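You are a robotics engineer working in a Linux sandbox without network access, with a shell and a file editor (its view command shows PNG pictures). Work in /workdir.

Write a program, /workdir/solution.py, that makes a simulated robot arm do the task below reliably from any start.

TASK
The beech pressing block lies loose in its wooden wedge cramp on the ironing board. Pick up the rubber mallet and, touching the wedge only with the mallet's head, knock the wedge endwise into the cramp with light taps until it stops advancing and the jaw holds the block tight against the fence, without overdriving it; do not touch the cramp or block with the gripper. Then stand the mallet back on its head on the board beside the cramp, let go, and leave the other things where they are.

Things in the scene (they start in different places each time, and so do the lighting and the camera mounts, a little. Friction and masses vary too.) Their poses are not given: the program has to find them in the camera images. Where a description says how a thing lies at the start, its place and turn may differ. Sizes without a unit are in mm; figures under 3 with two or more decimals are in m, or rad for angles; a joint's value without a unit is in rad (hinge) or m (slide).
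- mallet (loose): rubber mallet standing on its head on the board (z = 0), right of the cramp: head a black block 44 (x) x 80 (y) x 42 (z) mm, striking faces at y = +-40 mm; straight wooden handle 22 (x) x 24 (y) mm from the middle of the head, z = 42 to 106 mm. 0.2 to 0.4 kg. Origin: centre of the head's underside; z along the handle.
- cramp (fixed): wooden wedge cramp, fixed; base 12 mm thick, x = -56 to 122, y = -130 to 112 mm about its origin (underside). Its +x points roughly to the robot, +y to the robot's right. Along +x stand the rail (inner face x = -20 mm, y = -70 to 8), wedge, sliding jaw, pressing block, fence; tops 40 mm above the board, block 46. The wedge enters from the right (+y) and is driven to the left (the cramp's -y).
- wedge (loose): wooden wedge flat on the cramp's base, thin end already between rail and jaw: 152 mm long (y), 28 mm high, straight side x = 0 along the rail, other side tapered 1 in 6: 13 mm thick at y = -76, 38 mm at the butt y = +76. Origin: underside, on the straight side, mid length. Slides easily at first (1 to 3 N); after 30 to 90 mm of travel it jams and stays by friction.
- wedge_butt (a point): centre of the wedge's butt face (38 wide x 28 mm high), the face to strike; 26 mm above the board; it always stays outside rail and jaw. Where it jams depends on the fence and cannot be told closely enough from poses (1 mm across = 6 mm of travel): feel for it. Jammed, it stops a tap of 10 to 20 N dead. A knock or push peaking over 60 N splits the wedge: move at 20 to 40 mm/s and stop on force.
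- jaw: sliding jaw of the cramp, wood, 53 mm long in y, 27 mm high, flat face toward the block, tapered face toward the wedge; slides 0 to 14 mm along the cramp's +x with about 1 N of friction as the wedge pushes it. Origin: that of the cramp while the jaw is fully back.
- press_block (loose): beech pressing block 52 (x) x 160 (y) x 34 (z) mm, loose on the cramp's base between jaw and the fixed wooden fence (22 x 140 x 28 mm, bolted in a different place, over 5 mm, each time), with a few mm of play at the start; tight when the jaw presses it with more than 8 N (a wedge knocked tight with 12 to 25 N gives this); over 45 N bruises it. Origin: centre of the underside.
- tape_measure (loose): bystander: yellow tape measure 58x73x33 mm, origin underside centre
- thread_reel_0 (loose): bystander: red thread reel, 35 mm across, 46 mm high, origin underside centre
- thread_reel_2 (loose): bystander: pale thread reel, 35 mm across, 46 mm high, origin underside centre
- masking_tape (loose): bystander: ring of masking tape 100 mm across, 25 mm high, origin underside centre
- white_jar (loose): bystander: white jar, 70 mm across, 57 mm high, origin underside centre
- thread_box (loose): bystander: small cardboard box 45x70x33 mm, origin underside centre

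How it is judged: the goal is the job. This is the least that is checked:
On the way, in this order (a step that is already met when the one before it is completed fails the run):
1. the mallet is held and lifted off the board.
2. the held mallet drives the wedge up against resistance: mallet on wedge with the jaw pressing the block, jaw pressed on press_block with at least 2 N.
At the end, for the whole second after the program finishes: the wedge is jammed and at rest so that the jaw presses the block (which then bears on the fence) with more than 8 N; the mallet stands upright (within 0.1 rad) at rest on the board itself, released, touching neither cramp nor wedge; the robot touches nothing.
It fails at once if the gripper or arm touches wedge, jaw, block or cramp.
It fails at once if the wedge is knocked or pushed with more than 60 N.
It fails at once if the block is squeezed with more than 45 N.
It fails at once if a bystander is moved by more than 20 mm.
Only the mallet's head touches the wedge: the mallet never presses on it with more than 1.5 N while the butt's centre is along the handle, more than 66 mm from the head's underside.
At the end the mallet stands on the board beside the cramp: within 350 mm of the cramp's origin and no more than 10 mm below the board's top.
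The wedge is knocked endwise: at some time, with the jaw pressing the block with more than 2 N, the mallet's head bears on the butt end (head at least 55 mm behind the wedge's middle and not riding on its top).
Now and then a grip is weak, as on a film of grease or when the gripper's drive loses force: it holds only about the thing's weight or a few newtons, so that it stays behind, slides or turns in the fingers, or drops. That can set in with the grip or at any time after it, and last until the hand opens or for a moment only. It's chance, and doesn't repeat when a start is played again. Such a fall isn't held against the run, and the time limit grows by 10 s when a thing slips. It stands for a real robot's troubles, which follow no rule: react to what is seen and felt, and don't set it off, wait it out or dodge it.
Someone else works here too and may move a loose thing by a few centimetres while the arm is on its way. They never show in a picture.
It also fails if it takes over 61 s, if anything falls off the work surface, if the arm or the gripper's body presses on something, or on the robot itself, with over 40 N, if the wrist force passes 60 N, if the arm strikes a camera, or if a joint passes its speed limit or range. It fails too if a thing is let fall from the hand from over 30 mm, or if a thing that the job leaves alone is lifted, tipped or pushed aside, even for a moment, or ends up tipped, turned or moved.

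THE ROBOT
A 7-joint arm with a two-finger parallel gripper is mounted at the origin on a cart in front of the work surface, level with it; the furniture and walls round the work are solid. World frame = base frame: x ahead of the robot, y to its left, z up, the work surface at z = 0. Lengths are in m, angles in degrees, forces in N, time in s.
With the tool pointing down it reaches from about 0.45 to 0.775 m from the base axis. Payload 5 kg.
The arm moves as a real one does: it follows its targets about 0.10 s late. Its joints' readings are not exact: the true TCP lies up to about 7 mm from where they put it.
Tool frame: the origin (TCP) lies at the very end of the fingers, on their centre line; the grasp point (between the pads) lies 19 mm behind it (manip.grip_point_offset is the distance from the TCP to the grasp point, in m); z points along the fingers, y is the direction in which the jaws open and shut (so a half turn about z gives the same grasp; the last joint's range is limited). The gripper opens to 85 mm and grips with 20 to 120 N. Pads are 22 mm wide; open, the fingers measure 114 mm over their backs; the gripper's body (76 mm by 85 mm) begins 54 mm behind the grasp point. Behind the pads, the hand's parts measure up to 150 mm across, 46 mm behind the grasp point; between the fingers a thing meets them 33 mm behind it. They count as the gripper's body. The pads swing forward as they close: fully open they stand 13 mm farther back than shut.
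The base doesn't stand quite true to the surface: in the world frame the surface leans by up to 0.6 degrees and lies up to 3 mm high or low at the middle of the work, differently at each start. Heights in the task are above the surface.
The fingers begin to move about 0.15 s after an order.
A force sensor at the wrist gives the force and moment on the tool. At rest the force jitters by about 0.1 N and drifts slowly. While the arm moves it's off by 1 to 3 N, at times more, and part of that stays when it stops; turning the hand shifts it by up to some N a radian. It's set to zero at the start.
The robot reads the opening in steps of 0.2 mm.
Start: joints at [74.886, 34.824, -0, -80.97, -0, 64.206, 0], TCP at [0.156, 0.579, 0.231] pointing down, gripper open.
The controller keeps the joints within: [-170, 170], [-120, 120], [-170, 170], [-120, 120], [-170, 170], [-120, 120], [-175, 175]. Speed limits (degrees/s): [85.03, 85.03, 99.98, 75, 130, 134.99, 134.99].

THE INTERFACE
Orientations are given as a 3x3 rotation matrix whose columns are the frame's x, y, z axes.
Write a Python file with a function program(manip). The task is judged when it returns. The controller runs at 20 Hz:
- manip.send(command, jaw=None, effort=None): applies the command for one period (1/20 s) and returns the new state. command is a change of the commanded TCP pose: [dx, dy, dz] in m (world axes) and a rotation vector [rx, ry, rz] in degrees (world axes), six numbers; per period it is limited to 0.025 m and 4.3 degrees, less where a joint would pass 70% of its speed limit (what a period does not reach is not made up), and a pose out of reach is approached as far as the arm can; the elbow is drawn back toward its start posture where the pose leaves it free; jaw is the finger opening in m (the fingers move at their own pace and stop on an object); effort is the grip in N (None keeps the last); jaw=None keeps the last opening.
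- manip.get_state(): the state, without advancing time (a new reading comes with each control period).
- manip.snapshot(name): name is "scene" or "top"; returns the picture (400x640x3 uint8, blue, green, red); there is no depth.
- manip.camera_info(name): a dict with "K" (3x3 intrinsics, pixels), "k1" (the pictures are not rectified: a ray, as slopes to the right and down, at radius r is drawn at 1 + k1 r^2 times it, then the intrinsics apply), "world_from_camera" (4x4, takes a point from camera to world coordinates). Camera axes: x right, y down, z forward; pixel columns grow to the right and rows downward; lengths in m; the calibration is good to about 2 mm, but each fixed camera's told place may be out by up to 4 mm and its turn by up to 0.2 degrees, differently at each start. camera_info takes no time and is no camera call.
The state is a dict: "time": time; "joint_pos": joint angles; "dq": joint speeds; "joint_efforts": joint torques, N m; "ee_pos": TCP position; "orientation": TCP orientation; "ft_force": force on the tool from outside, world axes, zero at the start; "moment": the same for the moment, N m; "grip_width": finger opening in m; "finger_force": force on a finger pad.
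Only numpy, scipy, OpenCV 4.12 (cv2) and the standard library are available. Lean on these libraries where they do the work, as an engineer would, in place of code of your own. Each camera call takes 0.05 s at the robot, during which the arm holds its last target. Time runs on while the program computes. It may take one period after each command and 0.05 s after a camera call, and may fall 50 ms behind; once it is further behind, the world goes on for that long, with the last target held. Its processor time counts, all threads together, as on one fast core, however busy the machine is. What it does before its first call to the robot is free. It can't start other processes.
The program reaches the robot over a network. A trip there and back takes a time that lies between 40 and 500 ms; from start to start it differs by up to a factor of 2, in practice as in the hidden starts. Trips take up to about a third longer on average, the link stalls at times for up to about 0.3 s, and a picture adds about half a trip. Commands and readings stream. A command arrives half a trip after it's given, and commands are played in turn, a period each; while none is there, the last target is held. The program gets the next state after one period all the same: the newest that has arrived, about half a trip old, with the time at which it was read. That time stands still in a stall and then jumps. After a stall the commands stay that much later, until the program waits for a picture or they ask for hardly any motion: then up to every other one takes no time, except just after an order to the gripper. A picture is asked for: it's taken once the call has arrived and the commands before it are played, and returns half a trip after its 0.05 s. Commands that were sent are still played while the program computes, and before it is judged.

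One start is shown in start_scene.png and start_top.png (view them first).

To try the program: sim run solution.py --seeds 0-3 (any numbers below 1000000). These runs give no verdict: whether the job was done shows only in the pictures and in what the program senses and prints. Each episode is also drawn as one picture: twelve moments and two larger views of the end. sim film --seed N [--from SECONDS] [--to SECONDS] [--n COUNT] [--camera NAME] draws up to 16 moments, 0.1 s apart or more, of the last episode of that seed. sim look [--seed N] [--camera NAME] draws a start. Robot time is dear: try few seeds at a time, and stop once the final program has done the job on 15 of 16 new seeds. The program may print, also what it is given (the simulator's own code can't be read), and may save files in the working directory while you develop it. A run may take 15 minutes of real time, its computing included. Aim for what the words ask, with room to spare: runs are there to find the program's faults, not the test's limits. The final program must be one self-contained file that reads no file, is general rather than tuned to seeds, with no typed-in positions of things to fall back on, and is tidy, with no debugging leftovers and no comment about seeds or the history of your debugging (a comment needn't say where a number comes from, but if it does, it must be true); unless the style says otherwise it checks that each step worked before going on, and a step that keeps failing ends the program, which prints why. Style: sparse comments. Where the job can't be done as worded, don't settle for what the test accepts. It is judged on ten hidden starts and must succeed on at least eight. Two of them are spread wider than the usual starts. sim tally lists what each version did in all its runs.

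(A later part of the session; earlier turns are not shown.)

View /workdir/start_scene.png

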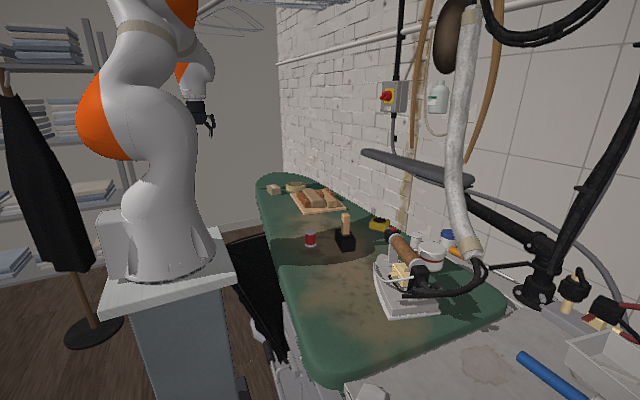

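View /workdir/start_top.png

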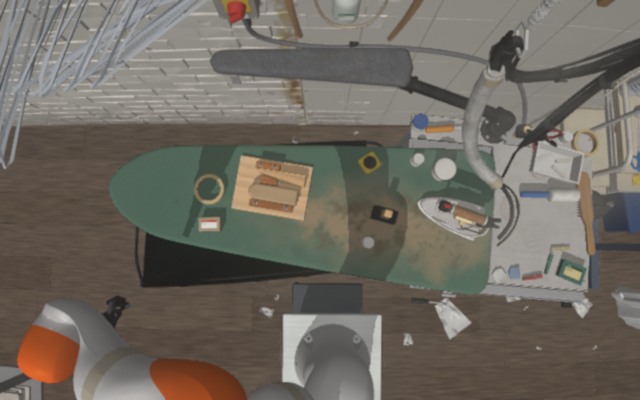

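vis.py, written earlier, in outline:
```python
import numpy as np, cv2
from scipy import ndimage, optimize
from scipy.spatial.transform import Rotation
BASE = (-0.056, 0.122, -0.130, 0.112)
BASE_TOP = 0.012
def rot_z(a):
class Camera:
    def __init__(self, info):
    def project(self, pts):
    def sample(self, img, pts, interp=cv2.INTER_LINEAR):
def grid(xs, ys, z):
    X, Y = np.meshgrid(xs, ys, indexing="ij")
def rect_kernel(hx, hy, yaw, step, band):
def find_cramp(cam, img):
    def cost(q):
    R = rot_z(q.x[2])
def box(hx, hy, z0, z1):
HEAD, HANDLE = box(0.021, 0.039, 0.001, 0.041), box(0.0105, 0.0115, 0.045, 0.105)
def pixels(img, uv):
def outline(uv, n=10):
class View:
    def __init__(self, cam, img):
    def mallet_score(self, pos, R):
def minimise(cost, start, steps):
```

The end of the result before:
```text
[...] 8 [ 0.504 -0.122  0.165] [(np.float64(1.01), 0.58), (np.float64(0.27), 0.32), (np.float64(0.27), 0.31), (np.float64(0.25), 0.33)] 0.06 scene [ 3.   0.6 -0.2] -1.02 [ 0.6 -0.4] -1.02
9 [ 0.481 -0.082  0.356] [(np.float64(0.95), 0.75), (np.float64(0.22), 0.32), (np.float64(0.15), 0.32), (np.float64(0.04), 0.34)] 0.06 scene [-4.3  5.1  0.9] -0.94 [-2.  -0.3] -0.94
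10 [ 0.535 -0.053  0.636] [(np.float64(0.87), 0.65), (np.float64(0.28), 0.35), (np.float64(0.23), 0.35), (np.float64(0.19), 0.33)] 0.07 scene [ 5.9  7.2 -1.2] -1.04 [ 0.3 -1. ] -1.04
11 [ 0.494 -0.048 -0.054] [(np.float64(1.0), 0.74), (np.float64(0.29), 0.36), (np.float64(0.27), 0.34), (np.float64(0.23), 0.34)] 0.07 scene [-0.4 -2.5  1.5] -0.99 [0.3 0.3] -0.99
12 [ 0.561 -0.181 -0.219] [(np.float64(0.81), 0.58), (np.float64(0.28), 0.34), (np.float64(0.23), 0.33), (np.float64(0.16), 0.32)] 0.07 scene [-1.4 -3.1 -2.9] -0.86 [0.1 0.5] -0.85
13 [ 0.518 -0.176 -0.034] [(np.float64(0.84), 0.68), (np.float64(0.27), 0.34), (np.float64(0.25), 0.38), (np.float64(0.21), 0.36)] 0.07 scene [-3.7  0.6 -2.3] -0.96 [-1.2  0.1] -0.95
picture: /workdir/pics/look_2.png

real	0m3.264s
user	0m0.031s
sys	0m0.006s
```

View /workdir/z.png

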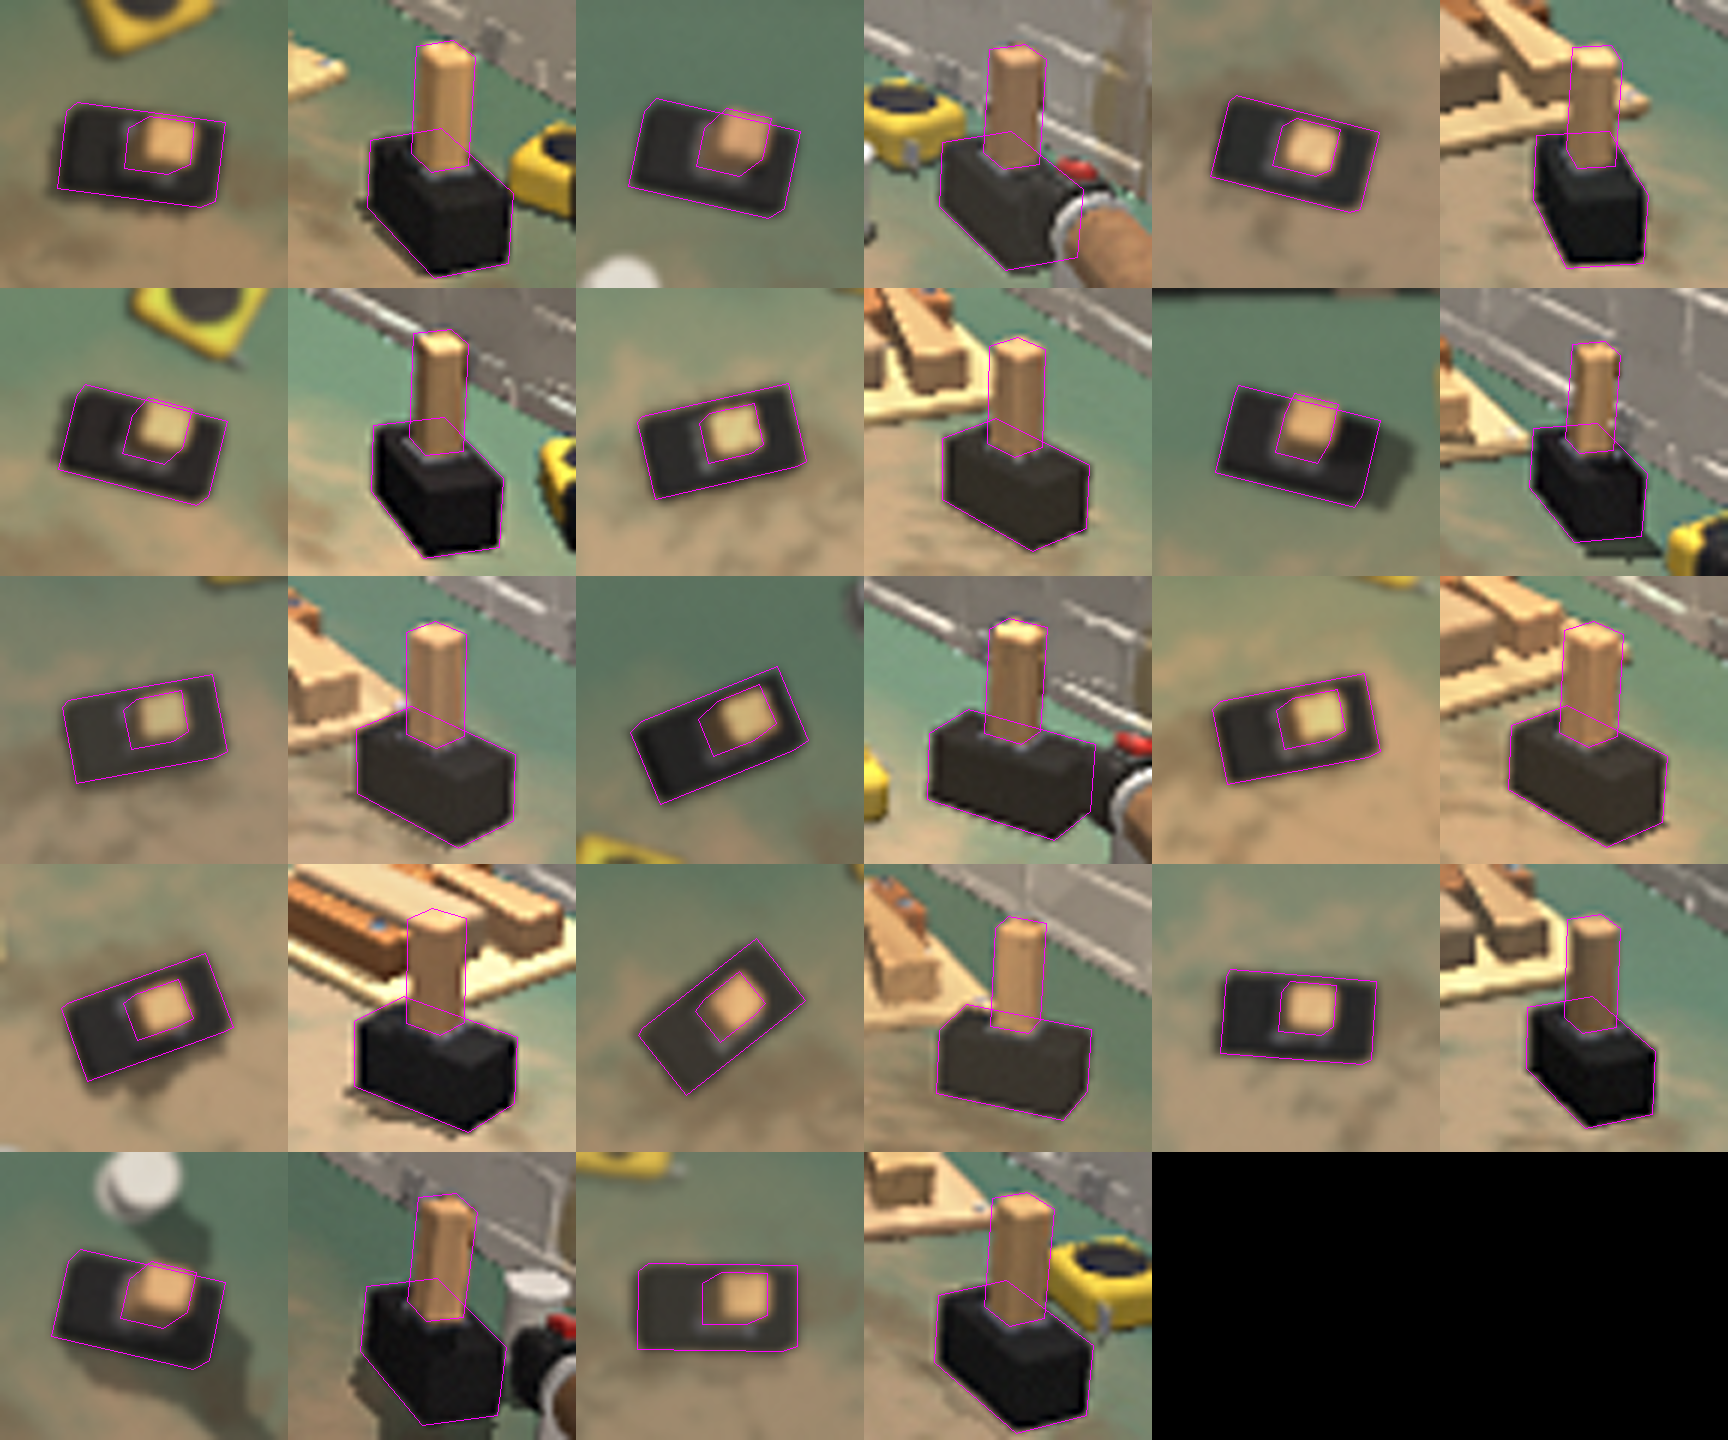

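```bash
cd /workdir; mkdir -p logs; (cat vis.py; cat <<'E'
import pickle, os
def tool(yaw): return rot_z(yaw)@np.diag([-1.,1,-1])@rot_z(np.pi)
def program(m):
    L=[];P=[]
    s=m.get_state(); cur=dict(p=s['ee_pos'].copy(),R=s['orientation'].copy())
    def step(p,R,jaw=None,eff=None):
        s=m.send(np.r_[p-cur['p'],Rotation.from_matrix(R@cur['R'].T).as_rotvec(degrees=True)],jaw,eff)
        cur['p'],cur['R']=p.copy(),R.copy(); L.append((p.copy(),s)); return s
    def wait(n,**k):
        for _ in range(n): s=step(cur['p'],cur['R'],**k)
        return s
    def move(p,R,T):
        p0,R0=cur['p'],cur['R']; rv=Rotation.from_matrix(R@R0.T).as_rotvec(); n=int(T*20)
        a0,a1=np.arctan2(p0[1],p0[0]),np.arctan2(p[1],p[0]); r0,r1=np.hypot(*p0[:2]),np.hypot(*p[:2])
        for i in range(1,n+1):
            u=(1-np.cos(np.pi*i/n))/2; a=a0+u*(a1-a0); r=r0+u*(r1-r0)
            step(np.array([r*np.cos(a),r*np.sin(a),p0[2]+u*(p[2]-p0[2])]),Rotation.from_rotvec(rv*u).as_matrix()@R0)
    def pic(tag):
        P.append((tag,len(L),m.snapshot('top'),m.snapshot('scene'),m.get_state()))
    pic('start')
    top=View(Camera(m.camera_info('top')),P[0][2])
    o,cy,_,_=find_cramp(top.cam,top.img); q=find_mallet(top)[0][2]; print(o,cy,q)
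    Rc=rot_z(cy)
    try:
        move(np.r_[q[:2],.17],tool(q[2]),3.0); pic('hover')
        move(np.r_[q[:2],.067],tool(q[2]),1.0); pic('down')
        wait(30,jaw=0.0,eff=100); pic('closed')
        move(np.r_[q[:2],.067+.065],tool(q[2]),1.0); wait(10); pic('lift')
        p=o+Rc@[-.007,.152,0]; R=tool(cy-np.pi)
        move(p+[0,0,.132],R,1.5); wait(10); pic('lane')
        move(p+[0,0,.087],R,1.0); s=wait(20); pic('low')
        d=-Rc[:,1]; f0=s['ft_force']; 
        for i in range(300):
            s=step(cur['p']+d*.0004,R)
            if -(s['ft_force']-f0)@d>12: break
        wait(15); pic('jam')
        move(cur['p']-d*.008,R,.4); wait(10)
        for k in range(3):
            move(cur['p']+d*.008,R,.3); wait(2); move(cur['p']-d*.008,R,.3); wait(10)
        pic('back')
        move(cur['p']+[0,0,.045],R,1.); move(np.r_[q[:2],.132],tool(q[2]),1.5); move(np.r_[q[:2],.075],tool(q[2]),1.); wait(10)
        move(np.r_[q[:2],.065],tool(q[2]),1.5); wait(10); wait(20,jaw=.085); move(np.r_[q[:2],.2],tool(q[2]),1.); pic('end')
    finally:
        pickle.dump(dict(L=L,P=P,o=o,cy=cy,q=q,top_info=m.camera_info('top'),scene_info=m.camera_info('scene')),open('logs/e%03d.pkl'%len(os.listdir('logs')),'wb'))
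E
) > exp.py; sim run exp.py --seeds 3-4
```

```bash
cd /workdir; mkdir -p looks; for s in $(seq 200 247); do f=$(sim look --seed $s --camera top | sed 's/picture: //'); mv $f looks/$s.png; done; python3 -c "
import cv2,numpy as np
t=[cv2.imread('looks/%d.png'%s)[125:285,200:470] for s in range(200,248)]
print(cv2.imread('looks/200.png').shape)
cv2.imwrite('z2.png',cv2.resize(np.vstack([np.hstack(t[i:i+6]) for i in range(0,48,6)]),None,fx=1.2,fy=1.2))"
```

```text
seed 3: ran (38.5 s, 0.16 s of it while the program computed)
  peaks (forces smoothed over 0.04 s; joint_speed as a share of its limit): {'wrist_N': 45.49, 'joint_speed': 0.42}; upsets: ['mallet was moved 25 mm at 2.4 s']
  printed:
    [0.52213215 0.12370086 0.        ] 3.1643598616542308 [ 0.47047941 -0.09968329 -0.26677442]
seed 4: stopped at 36.63 s: the force at the wrist passed 60 N (36.63 s, 0.15 s of it while the program computed)
  peaks (forces smoothed over 0.04 s; joint_speed as a share of its limit): {'wrist_N': 60.24, 'joint_speed': 0.42}
  printed:
    [0.55688164 0.19145944 0.        ] 2.9933093590120805 [ 0.50877939 -0.05360502  0.192778  ]
seed 3 drawn, picture: /workdir/pics/film_16_3.png
seed 4 drawn, picture: /workdir/pics/film_16_4.png
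2 run
```

```text
(400, 640, 3)
```

View /workdir/pics/film_16_3.png

View /workdir/z2.png

```bash
cd /workdir; ls logs; python3 -c "import matplotlib; print(matplotlib.__version__)"; cat > p1.py <<'E'
import pickle,sys,numpy as np
from vis import *
np.set_printoptions(linewidth=200,suppress=True,precision=2)
d=pickle.load(open(sys.argv[1],'rb')); Rc=rot_z(d['cy']); tags={p[1]:p[0] for p in d['P']}
print(d['o'])
for i,(p,s) in enumerate(d['L']):
    f=s['ft_force']@Rc
    if i in tags: print('--',tags[i])
    if i%6==0 or np.linalg.norm(f)>7 and i%2==0: print(i,round(s['time'],2),(p-d['o'])@Rc*1000,(s['ee_pos']-d['o'])@Rc*1000,f,s['moment']@Rc,round(s['grip_width']*1000,1),round(s['finger_force'],1))
E
python3 p1.py logs/e000.pkl
```

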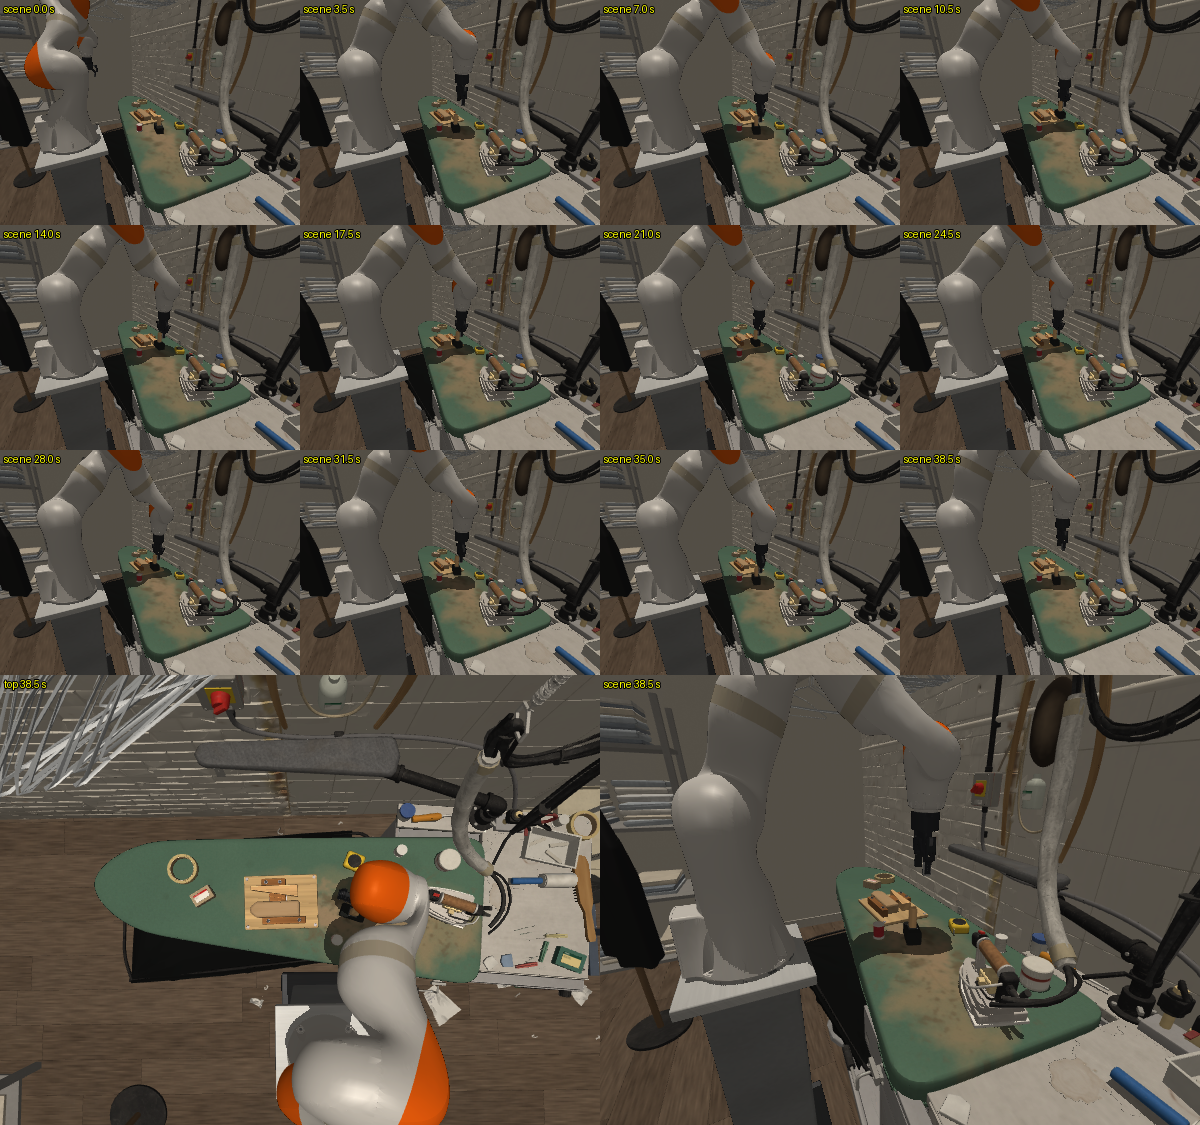

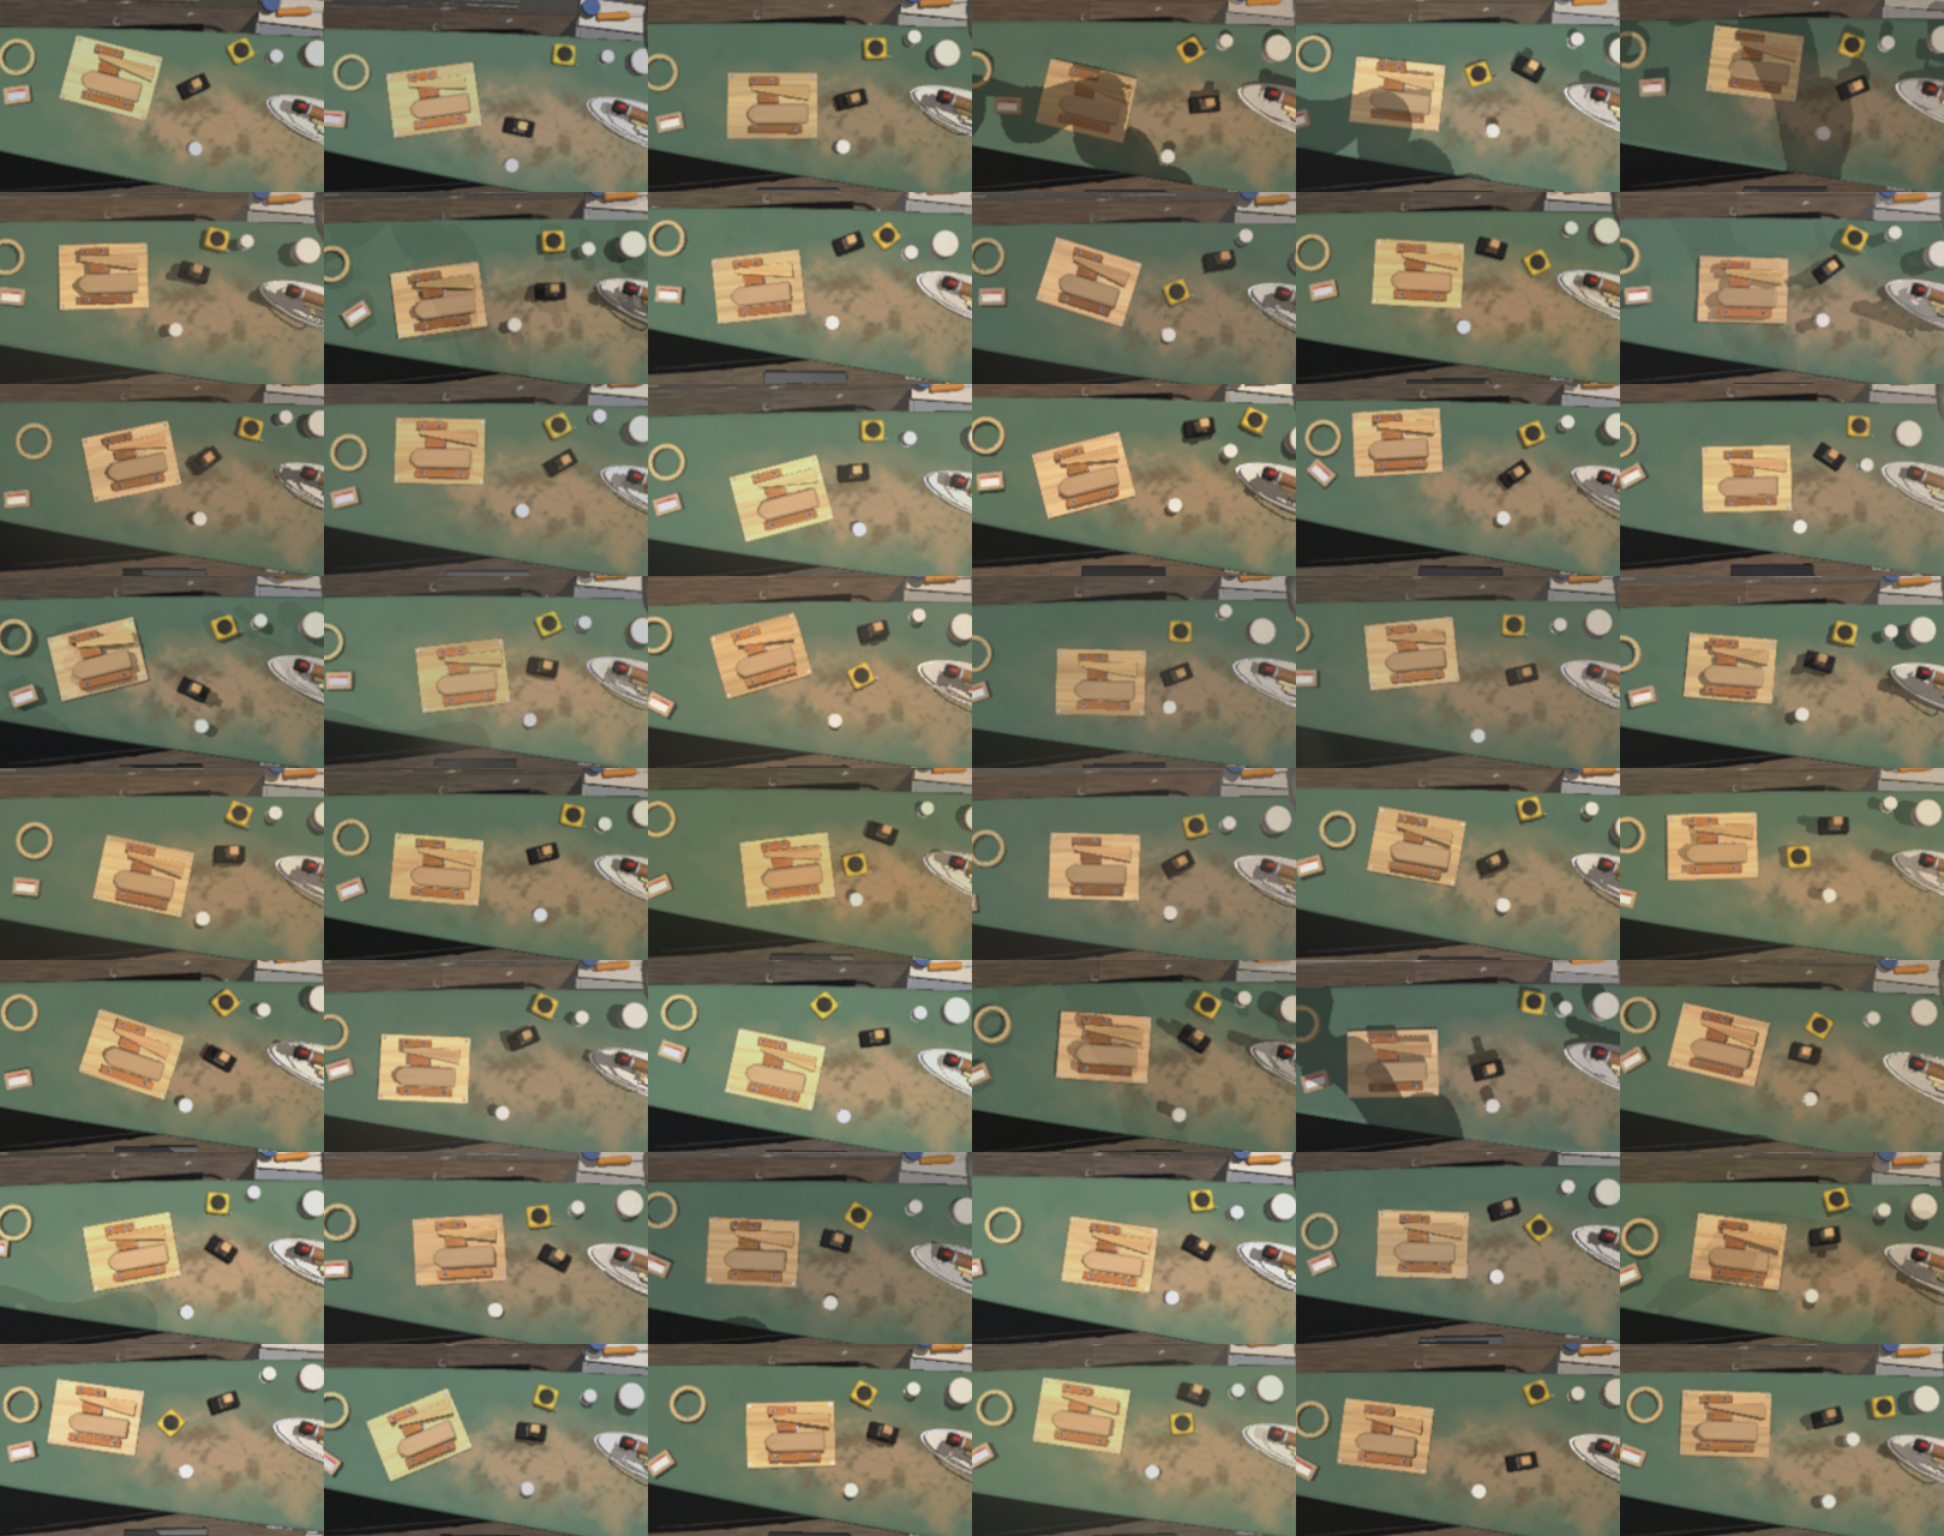

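```text
e000.pkl
[0.52 0.12 0.  ]
-- start
0 0.45 [ 354.65 -463.48  231.28] [ 355.22 -463.74  231.32] [ 0.07 -0.01 -0.07] [-0.01 -0.01  0.01] 85.5 0.0
6 0.76 [ 327.79 -450.75  229.28] [ 345.97 -459.54  230.62] [ 1.17 -0.43 -0.2 ] [-0.02 -0.05 -0.01] 85.5 0.0
12 1.06 [ 266.73 -415.13  224.49] [ 301.05 -436.36  227.22] [ 0.46 -1.05 -1.11] [-0.02 -0.04  0.  ] 85.5 0.0
18 1.34 [ 186.53 -350.55  217.36] [ 232.82 -390.71  221.6 ] [-0.13 -0.36  1.  ] [-0.03 -0.   -0.01] 85.5 0.0
24 1.65 [ 107.83 -255.79  208.6 ] [ 148.5  -310.09  213.44] [ 0.5  -0.27  0.54] [-0.01  0.01 -0.01] 85.5 0.0
30 1.96 [  49.86 -139.53  199.06] [  75.85 -200.52  203.95] [-1.87  1.59 -0.14] [-0.01  0.03 -0.01] 85.5 0.0
36 2.26 [ 22.44 -19.03 189.67] [ 32.46 -79.85 194.39] [-2.28  0.82 -0.6 ] [ 0.02  0.05 -0.01] 85.5 0.0
42 2.56 [ 22.44  86.95 181.37] [ 19.61  35.54 185.43] [-0.13  1.35  0.16] [ 0.04  0.04 -0.01] 85.5 0.0
48 2.85 [ 37.21 165.28 174.95] [ 28.27 126.83 178.15] [-1.08  2.11 -0.17] [ 0.05  0.02 -0.02] 85.5 0.0
54 3.16 [ 52.05 210.44 171.04] [ 45.14 191.34 172.73] [ 0.62  1.76 -0.66] [ 0.06  0.01 -0.01] 85.5 0.0
-- hover
60 3.76 [ 56.72 222.15 169.37] [ 56.73 222.16 170.  ] [ 0.08  1.35 -0.18] [ 0.02  0.   -0.02] 85.5 0.0
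66 4.05 [ 56.72 222.15 141.88] [ 56.61 222.18 159.95] [0.24 1.69 1.04] [ 0.02  0.01 -0.02] 85.5 0.0
72 4.35 [ 56.72 222.15  95.12] [ 56.61 222.17 118.96] [ 0.1   2.08 -0.44] [ 0.03 -0.   -0.01] 85.5 0.0
78 4.64 [ 56.72 222.15  67.63] [ 56.77 222.15  79.  ] [ 0.43  0.9  -0.47] [ 0.03  0.01 -0.01] 85.5 0.0
-- down
84 5.24 [ 56.72 222.15  67.  ] [ 56.72 222.14  67.  ] [ 0.04  1.32 -0.06] [ 0.02 -0.   -0.02] 80.9 0.0
88 5.43 [ 56.72 222.15  67.  ] [ 56.41 221.93  67.16] [-2.62 -3.41  7.44] [-1.21  0.57 -0.1 ] 54.1 3.2
90 5.53 [ 56.72 222.15  67.  ] [ 56.01 221.77  67.39] [ -8.39 -11.49  20.67] [-2.77  1.39 -0.19] 38.8 8.0
92 5.63 [ 56.72 222.15  67.  ] [ 56.31 221.84  67.23] [ 3.88  6.43 -9.29] [ 2.92 -1.08  0.14] 23.1 35.9
96 5.84 [ 56.72 222.15  67.  ] [ 56.78 222.13  66.94] [-0.13  1.57 -2.91] [ 0.04  0.08 -0.01] 20.8 97.7
102 6.13 [ 56.72 222.15  67.  ] [ 56.77 222.13  66.94] [-0.13  1.36 -2.7 ] [ 0.05  0.09 -0.01] 20.8 97.7
108 6.44 [ 56.72 222.15  67.  ] [ 56.78 222.14  66.94] [-0.18  1.34 -2.85] [ 0.04  0.08 -0.01] 20.8 97.7
-- closed
114 7.03 [ 56.72 222.15  76.52] [ 56.84 222.11  69.02] [-0.18  1.77 -3.84] [ 0.05  0.07 -0.02] 20.8 97.7
120 7.32 [ 56.72 222.15 104.58] [ 56.81 222.15  88.43] [ 0.31  1.56 -3.33] [ 0.04  0.06 -0.  ] 20.8 97.7
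126 7.62 [ 56.72 222.15 128.46] [ 56.81 222.15 113.12] [ 0.08  1.49 -3.04] [ 0.04  0.06 -0.01] 20.8 97.7
132 7.92 [ 56.72 222.15 132.  ] [ 56.7  222.16 131.  ] [ 0.16  1.52 -2.21] [ 0.03  0.07 -0.01] 20.8 97.8
138 8.22 [ 56.72 222.15 132.  ] [ 56.77 222.13 131.93] [ 0.04  1.47 -2.99] [ 0.02  0.06 -0.01] 20.8 97.7
-- lift
144 8.87 [ 52.17 218.02 132.  ] [ 55.8  221.27 131.93] [ 0.64  1.89 -3.25] [ 0.07  0.04 -0.02] 20.8 97.7
150 9.17 [ 36.84 203.23 132.  ] [ 45.64 211.85 131.94] [-0.08  1.59 -2.45] [ 0.05  0.04 -0.01] 20.8 97.8
156 9.47 [ 17.06 181.93 132.  ] [ 27.24 193.17 131.92] [ 0.06  1.89 -2.41] [ 0.04  0.05 -0.01] 20.8 97.8
162 9.76 [  0.61 162.01 132.  ] [  8.74 172.05 131.92] [-0.31  1.07 -2.38] [ 0.01  0.08 -0.02] 20.8 97.8
168 10.07 [ -6.84 152.22 132.  ] [ -4.19 155.64 131.91] [-0.53  0.54 -3.06] [-0.01  0.09 -0.02] 20.8 97.8
174 10.37 [ -7. 152. 132.] [ -6.94 152.03 131.92] [ 0.07  1.39 -3.14] [ 0.04  0.06 -0.01] 20.8 97.8
-- lane
180 10.96 [ -7.   152.   131.72] [ -6.94 152.   131.92] [ 0.07  1.39 -2.84] [ 0.02  0.08 -0.02] 20.8 97.8
186 11.25 [ -7.   152.   119.71] [ -6.92 151.99 128.17] [ 0.32  1.05 -2.65] [ 0.02  0.05 -0.02] 20.8 97.8
192 11.56 [ -7.   152.    99.29] [ -6.97 151.99 111.95] [ 0.    1.04 -2.7 ] [0.01 0.09 0.  ] 20.8 97.8
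198 11.86 [ -7.   152.    87.28] [ -6.91 152.    93.01] [-0.32  1.14 -3.6 ] [ 0.02  0.07 -0.  ] 20.8 97.8
204 12.16 [ -7. 152.  87.] [ -6.91 152.    86.94] [-0.13  1.27 -2.96] [ 0.01  0.08 -0.01] 20.8 97.8
210 12.45 [ -7. 152.  87.] [ -6.93 152.    86.92] [-0.15  1.33 -2.79] [ 0.03  0.07 -0.  ] 20.8 97.8
216 12.76 [ -7. 152.  87.] [ -6.93 152.01  86.93] [-0.01  1.14 -2.87] [0.02 0.07 0.  ] 20.8 97.8
-- low
222 13.36 [ -7.  150.8  87. ] [ -6.95 151.8   86.93] [-0.18  1.43 -2.77] [ 0.04  0.08 -0.02] 20.8 97.8
228 13.66 [ -7.  148.4  87. ] [ -6.94 149.62  86.93] [-0.24  1.14 -2.89] [ 0.03  0.08 -0.02] 20.8 97.8
234 13.96 [ -7. 146.  87.] [ -6.94 147.22  86.93] [-0.09  1.17 -2.79] [ 0.01  0.06 -0.02] 20.8 97.8
240 14.26 [ -7.  143.6  87. ] [ -6.93 144.83  86.92] [-0.04  1.2  -2.92] [ 0.02  0.07 -0.  ] 20.8 97.8
246 14.55 [ -7.  141.2  87. ] [ -6.94 142.49  86.93] [-0.06  1.32 -2.99] [ 0.01  0.07 -0.01] 20.8 97.8
252 14.85 [ -7.  138.8  87. ] [ -6.94 140.09  86.93] [ 0.15  1.45 -2.9 ] [0.02 0.06 0.01] 20.8 97.8
258 15.16 [ -7.  136.4  87. ] [ -6.94 138.02  86.93] [-0.11  1.36 -2.89] [-0.    0.08 -0.01] 20.8 97.8
264 15.44 [ -7. 134.  87.] [ -6.94 136.69  86.92] [-0.01  1.63 -3.03] [0.02 0.08 0.  ] 20.8 97.8
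270 15.75 [ -7.  131.6  87. ] [ -6.94 134.22  86.93] [-0.4   1.41 -2.88] [0.01 0.07 0.  ] 20.8 97.8
276 16.06 [ -7.  129.2  87. ] [ -6.94 131.76  86.93] [-0.04  1.49 -3.07] [ 0.02  0.07 -0.01] 20.8 97.8
282 16.36 [ -7.  126.8  87. ] [ -6.94 129.35  86.93] [-0.11  1.54 -2.87] [ 0.03  0.06 -0.01] 20.8 97.8
288 16.65 [ -7.  124.4  87. ] [ -6.93 127.03  86.92] [-0.01  1.31 -2.81] [ 0.01  0.08 -0.01] 20.8 97.8
294 16.96 [ -7. 122.  87.] [ -6.92 124.6   86.92] [ 0.05  1.94 -2.52] [0.21 0.03 0.02] 20.8 97.9
300 17.26 [ -7.  119.6  87. ] [ -6.93 122.22  86.93] [-0.12  2.18 -2.73] [0.23 0.03 0.02] 20.8 98.0
306 17.56 [ -7.  117.2  87. ] [ -6.93 119.81  86.93] [ 0.14  2.04 -2.51] [0.23 0.01 0.02] 20.8 98.1
312 17.84 [ -7.  114.8  87. ] [ -6.94 117.55  86.94] [ 0.01  1.93 -2.38] [0.24 0.02 0.02] 20.8 98.1
318 18.16 [ -7.  112.4  87. ] [ -6.93 115.03  86.93] [-0.14  2.55 -2.15] [0.24 0.03 0.02] 20.8 98.1
324 18.46 [ -7. 110.  87.] [ -6.94 112.62  86.94] [-0.18  2.22 -2.27] [ 0.25 -0.    0.02] 20.8 98.1
330 18.75 [ -7.  107.6  87. ] [ -6.93 110.3   86.94] [-0.02  2.26 -2.3 ] [0.25 0.01 0.02] 20.8 98.1
336 19.06 [ -7.  105.2  87. ] [ -6.94 107.83  86.94] [-0.3   2.82 -1.91] [0.37 0.05 0.03] 20.8 98.1
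342 19.35 [ -7.  102.8  87. ] [ -7.02 105.62  86.98] [-0.42  4.05 -1.16] [0.66 0.15 0.07] 20.8 98.3
348 19.66 [ -7.  100.4  87. ] [ -7.03 103.16  86.99] [-0.59  4.04 -1.25] [0.68 0.15 0.06] 20.8 98.3
354 19.96 [-7. 98. 87.] [ -7.03 100.76  86.99] [-0.5   4.09 -0.95] [0.7  0.15 0.03] 20.8 98.3
360 20.26 [-7.  95.6 87. ] [-7.03 98.37 86.98] [-0.55  4.15 -1.16] [0.7  0.15 0.06] 20.8 98.3
366 20.56 [-7.  93.2 87. ] [-7.05 95.97 86.99] [-0.68  3.93 -1.16] [0.7  0.15 0.04] 20.8 98.3
372 20.85 [-7.  90.8 87. ] [-7.04 93.63 86.99] [-0.64  4.11 -1.11] [0.69 0.16 0.05] 20.8 98.3
378 21.16 [-7.  88.4 87. ] [-7.03 91.17 86.99] [-0.75  4.05 -0.98] [0.7  0.16 0.05] 20.8 98.3
384 21.46 [-7. 86. 87.] [-7.04 88.77 86.99] [-0.78  4.03 -0.82] [0.69 0.17 0.06] 20.8 98.3
390 21.75 [-7.  83.6 87. ] [-7.03 86.43 86.99] [-0.64  4.   -0.79] [0.71 0.14 0.05] 20.8 98.3
396 22.06 [-7.  81.2 87. ] [-7.04 83.94 86.98] [-0.87  3.59 -1.74] [0.61 0.2  0.04] 20.8 97.9
402 22.35 [-7.  78.8 87. ] [-7.03 81.61 86.98] [-0.63  3.5  -1.21] [0.63 0.2  0.03] 20.8 97.9
408 22.66 [-7.  76.4 87. ] [-7.05 79.19 86.99] [-1.07  5.79 -0.04] [1.18 0.23 0.08] 20.8 98.2
410 22.76 [-7.  75.6 87. ] [-7.16 78.66 87.07] [-1.47  9.57  3.01] [2.08 0.23 0.16] 20.8 98.9
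412 22.86 [-7.  74.8 87. ] [-7.25 78.15 87.16] [-1.66 13.7   6.09] [3.03 0.22 0.24] 20.8 99.6
414 22.96 [-7.  74.8 87. ] [-7.36 77.65 87.26] [-1.72 17.75  9.9 ] [4.01 0.21 0.34] 20.8 100.3
416 23.06 [-7.  74.8 87. ] [-7.42 77.12 87.3 ] [-1.94 21.29 11.41] [4.96 0.19 0.39] 20.8 100.8
418 23.16 [-7.  74.8 87. ] [-7.51 76.65 87.39] [-2.07 24.63 14.36] [5.75 0.18 0.46] 20.8 101.5
420 23.26 [-7.  74.8 87. ] [-7.54 76.56 87.42] [-1.96 24.96 14.59] [5.82 0.17 0.45] 20.8 101.6
422 23.35 [-7.  74.8 87. ] [-7.54 76.57 87.42] [-1.98 24.91 14.47] [5.81 0.16 0.47] 20.8 101.6
424 23.45 [-7.  74.8 87. ] [-7.55 76.56 87.43] [-1.97 24.81 14.47] [5.79 0.18 0.46] 20.8 101.7
426 23.56 [-7.  74.8 87. ] [-7.55 76.54 87.43] [-1.98 24.67 14.66] [5.78 0.17 0.47] 20.8 101.7
-- jam
428 23.97 [-7.  75.1 87. ] [-7.55 76.56 87.43] [-2.12 24.79 14.63] [5.79 0.18 0.45] 20.8 101.7
430 24.07 [-7.01 77.27 87.  ] [-7.55 76.7  87.43] [-2.05 23.33 13.77] [5.49 0.16 0.44] 20.8 101.5
432 24.17 [-7.01 80.33 87.  ] [-7.44 77.45 87.32] [-1.62 15.2   6.32] [3.47 0.18 0.3 ] 20.8 100.2
438 24.47 [-7.  82.8 87. ] [-6.94 82.64 86.93] [-0.17  1.48 -2.63] [ 0.04  0.07 -0.02] 20.8 97.8
444 24.77 [-7.  82.8 87. ] [-6.94 82.8  86.92] [-0.38  1.16 -2.78] [ 0.01  0.06 -0.01] 20.8 97.8
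450 25.07 [-7.   75.34 87.  ] [-6.94 80.7  86.92] [-0.37  1.64 -3.04] [ 0.07  0.08 -0.02] 20.8 97.8
452 25.18 [-7.  74.8 87. ] [-7.25 77.77 87.12] [-2.05 18.09 10.26] [4.22 0.24 0.34] 20.8 100.2
454 25.27 [-7.   75.34 87.  ] [-7.51 76.7  87.39] [-2.05 24.75 15.25] [5.78 0.14 0.46] 20.8 101.6
456 25.38 [-7.02 78.8  87.  ] [-7.55 76.75 87.43] [-1.83 23.19 14.16] [5.38 0.13 0.43] 20.8 101.5
458 25.48 [-7.   82.26 87.  ] [-7.35 78.05 87.26] [-1.12  9.19  2.31] [2.03 0.15 0.16] 20.8 99.3
462 25.68 [-7.  82.8 87. ] [-6.94 82.58 86.92] [-0.33  1.71 -2.72] [ 0.05  0.06 -0.01] 20.8 98.0
468 25.98 [-7.  82.8 87. ] [-6.93 82.8  86.92] [-0.2   1.25 -2.9 ] [ 0.01  0.06 -0.02] 20.8 98.0
474 26.27 [-7.   75.34 87.  ] [-6.94 80.7  86.93] [-0.33  1.43 -2.72] [0.05 0.08 0.  ] 20.8 98.0
476 26.38 [-7.  74.8 87. ] [-7.24 77.76 87.12] [-2.27 18.54 10.1 ] [4.2  0.25 0.32] 20.8 100.2
478 26.47 [-7.   75.34 87.  ] [-7.51 76.7  87.39] [-1.98 24.6  15.3 ] [5.79 0.14 0.47] 20.8 101.7
480 26.57 [-7.02 78.8  87.  ] [-7.55 76.7  87.43] [-1.75 23.57 14.35] [5.47 0.13 0.44] 20.8 101.6
482 26.68 [-7.   82.26 87.  ] [-7.34 78.04 87.25] [-0.96  8.98  1.87] [2.03 0.17 0.16] 20.8 99.4
486 26.88 [-7.  82.8 87. ] [-6.94 82.58 86.93] [-0.26  1.53 -2.85] [ 0.05  0.08 -0.01] 20.8 98.0
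492 27.17 [-7.  82.8 87. ] [-6.93 82.81 86.92] [-0.31  1.2  -2.9 ] [ 0.01  0.09 -0.01] 20.8 98.0
498 27.47 [-7.   75.34 87.  ] [-6.94 80.95 86.92] [-0.47  1.7  -3.19] [ 0.05  0.08 -0.01] 20.8 98.0
500 27.57 [-7.  74.8 87. ] [-7.24 77.77 87.12] [-2.09 18.45  9.61] [4.2  0.24 0.33] 20.8 100.3
502 27.68 [-7.   75.34 87.  ] [-7.52 76.66 87.4 ] [-1.75 25.03 15.24] [5.81 0.13 0.45] 20.8 101.7
504 27.77 [-7.02 78.8  87.  ] [-7.55 76.75 87.43] [-1.72 23.45 13.99] [5.39 0.13 0.43] 20.8 101.6
506 27.88 [-7.   82.26 87.  ] [-7.34 78.05 87.25] [-1.03  9.25  1.68] [2.04 0.18 0.16] 20.8 99.5
510 28.07 [-7.  82.8 87. ] [-6.94 82.58 86.93] [-0.3   1.67 -2.91] [ 0.06  0.06 -0.01] 20.8 98.1
516 28.38 [-7.  82.8 87. ] [-6.94 82.8  86.93] [-0.1   1.09 -2.89] [ 0.01  0.07 -0.01] 20.8 98.1
-- back
522 28.94 [-7.   82.8  93.59] [-6.89 82.81 88.01] [-0.21  1.33 -3.67] [ 0.01  0.07 -0.  ] 20.8 98.1
528 29.25 [ -7.    82.8  113.02] [ -6.92  82.8  102.35] [-0.3   0.63 -2.86] [ 0.02  0.09 -0.  ] 20.8 98.1
534 29.54 [ -7.    82.8  129.55] [ -6.98  82.8  121.88] [ 0.13  1.24 -2.6 ] [ 0.02  0.07 -0.01] 20.8 98.1
540 29.84 [ -5.93  86.58 132.  ] [ -6.96  82.88 131.74] [-0.28  0.94 -2.59] [ 0.    0.09 -0.01] 20.8 98.1
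546 30.14 [  2.87 114.13 132.  ] [ -2.82  96.68 131.92] [-0.69  0.28 -2.7 ] [-0.03  0.09 -0.  ] 20.8 98.1
552 30.44 [ 20.04 156.6  132.  ] [ 10.03 133.1  131.92] [-1.13  1.68 -2.81] [ 0.01  0.09 -0.02] 20.8 98.0
558 30.75 [ 40.54 196.21 132.  ] [ 30.22 177.33 131.93] [-0.53  2.05 -2.65] [0.04 0.09 0.  ] 20.8 98.0
564 31.05 [ 54.73 219.15 132.  ] [ 48.49 209.36 131.94] [-0.46  1.88 -2.47] [ 0.05  0.06 -0.  ] 20.8 98.1
570 31.35 [ 56.72 222.15 128.89] [ 56.57 221.85 131.9 ] [ 0.19  1.68 -2.91] [ 0.06  0.05 -0.01] 20.8 98.0
576 31.65 [ 56.72 222.15 107.96] [ 56.71 222.16 121.38] [ 0.12  1.21 -1.8 ] [ 0.04  0.07 -0.01] 20.8 98.0
582 31.94 [ 56.72 222.15  83.35] [ 56.76 222.15  97.1 ] [-0.04  1.75 -3.27] [ 0.04  0.07 -0.01] 20.8 98.0
588 32.24 [ 56.72 222.15  75.  ] [ 56.84 222.12  77.48] [-0.12  1.55 -3.58] [ 0.03  0.07 -0.02] 20.8 98.0
594 32.54 [ 56.72 222.15  75.  ] [ 56.8  222.13  74.93] [ 0.11  1.48 -2.83] [ 0.04  0.07 -0.02] 20.8 98.0
600 32.83 [ 56.72 222.15  74.76] [ 56.78 222.14  74.94] [ 0.16  1.43 -2.8 ] [0.04 0.07 0.  ] 20.8 98.0
606 33.15 [ 56.72 222.15  72.94] [ 56.78 222.14  74.08] [ 0.12  1.52 -2.74] [ 0.03  0.07 -0.01] 20.8 98.0
612 33.44 [ 56.72 222.15  70.  ] [ 56.78 222.14  71.75] [-0.07  1.54 -2.9 ] [ 0.03  0.07 -0.02] 20.8 98.0
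618 33.74 [ 56.72 222.15  67.06] [ 56.78 222.14  68.68] [-0.21  1.15 -2.7 ] [ 0.03  0.08 -0.01] 20.8 98.0
624 34.05 [ 56.72 222.15  65.24] [ 56.64 222.38  66.3 ] [ 3.12  5.73 18.38] [ 0.59 -0.75  0.06] 20.8 99.3
626 34.14 [ 56.72 222.15  65.03] [ 56.5  222.59  66.06] [ 5.19  7.63 31.43] [ 0.78 -1.32  0.11] 20.8 100.0
628 34.25 [ 56.72 222.15  65.  ] [ 56.38 222.73  65.89] [ 6.86  8.45 41.23] [ 0.83 -1.74  0.11] 20.8 100.3
630 34.35 [ 56.72 222.15  65.  ] [ 56.33 222.78  65.85] [ 7.19  8.55 44.09] [ 0.83 -1.87  0.11] 20.8 100.3
632 34.45 [ 56.72 222.15  65.  ] [ 56.3  222.78  65.85] [ 7.28  8.47 44.25] [ 0.83 -1.88  0.1 ] 20.8 100.2
634 34.55 [ 56.72 222.15  65.  ] [ 56.31 222.79  65.84] [ 7.2   8.53 44.13] [ 0.82 -1.87  0.11] 20.8 100.2
636 34.65 [ 56.72 222.15  65.  ] [ 56.3  222.78  65.85] [ 7.48  8.39 44.13] [ 0.82 -1.87  0.1 ] 20.8 100.2
638 34.75 [ 56.72 222.15  65.  ] [ 56.3  222.78  65.85] [ 7.39  8.6  44.31] [ 0.8  -1.88  0.12] 20.8 100.2
640 34.85 [ 56.72 222.15  65.  ] [ 56.31 222.78  65.84] [ 7.48  8.53 44.21] [ 0.82 -1.87  0.11] 20.8 100.2
642 34.95 [ 56.72 222.15  65.  ] [ 56.3  222.75  65.81] [ 3.45  5.1  22.71] [ 0.61 -1.    0.04] 22.2 29.9
648 35.25 [ 56.72 222.15  65.  ] [ 56.72 222.15  65.  ] [ 0.11  1.35 -0.2 ] [ 0.03 -0.   -0.02] 66.1 0.0
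654 35.55 [ 56.72 222.15  65.  ] [ 56.72 222.16  65.  ] [ 0.16  1.37 -0.01] [ 0.02  0.02 -0.01] 85.0 0.0
660 35.85 [ 56.72 222.15  72.36] [ 56.77 222.14  65.11] [ 0.16  1.41 -0.52] [ 0.02  0.01 -0.  ] 85.0 0.0
666 36.13 [ 56.72 222.15 121.94] [ 56.81 222.09  87.36] [-0.21  1.01 -1.09] [ 0.02  0.   -0.02] 85.0 0.0
672 36.45 [ 56.72 222.15 180.23] [ 56.6  222.19 149.2 ] [0.34 2.33 0.19] [ 0.02  0.   -0.01] 85.0 0.0
Traceback (most recent call last):
  File "<string>", line 1, in <module>
    import matplotlib; print(matplotlib.__version__)
    ^^^^^^^^^^^^^^^^^
ModuleNotFoundError: No module named 'matplotlib'
```

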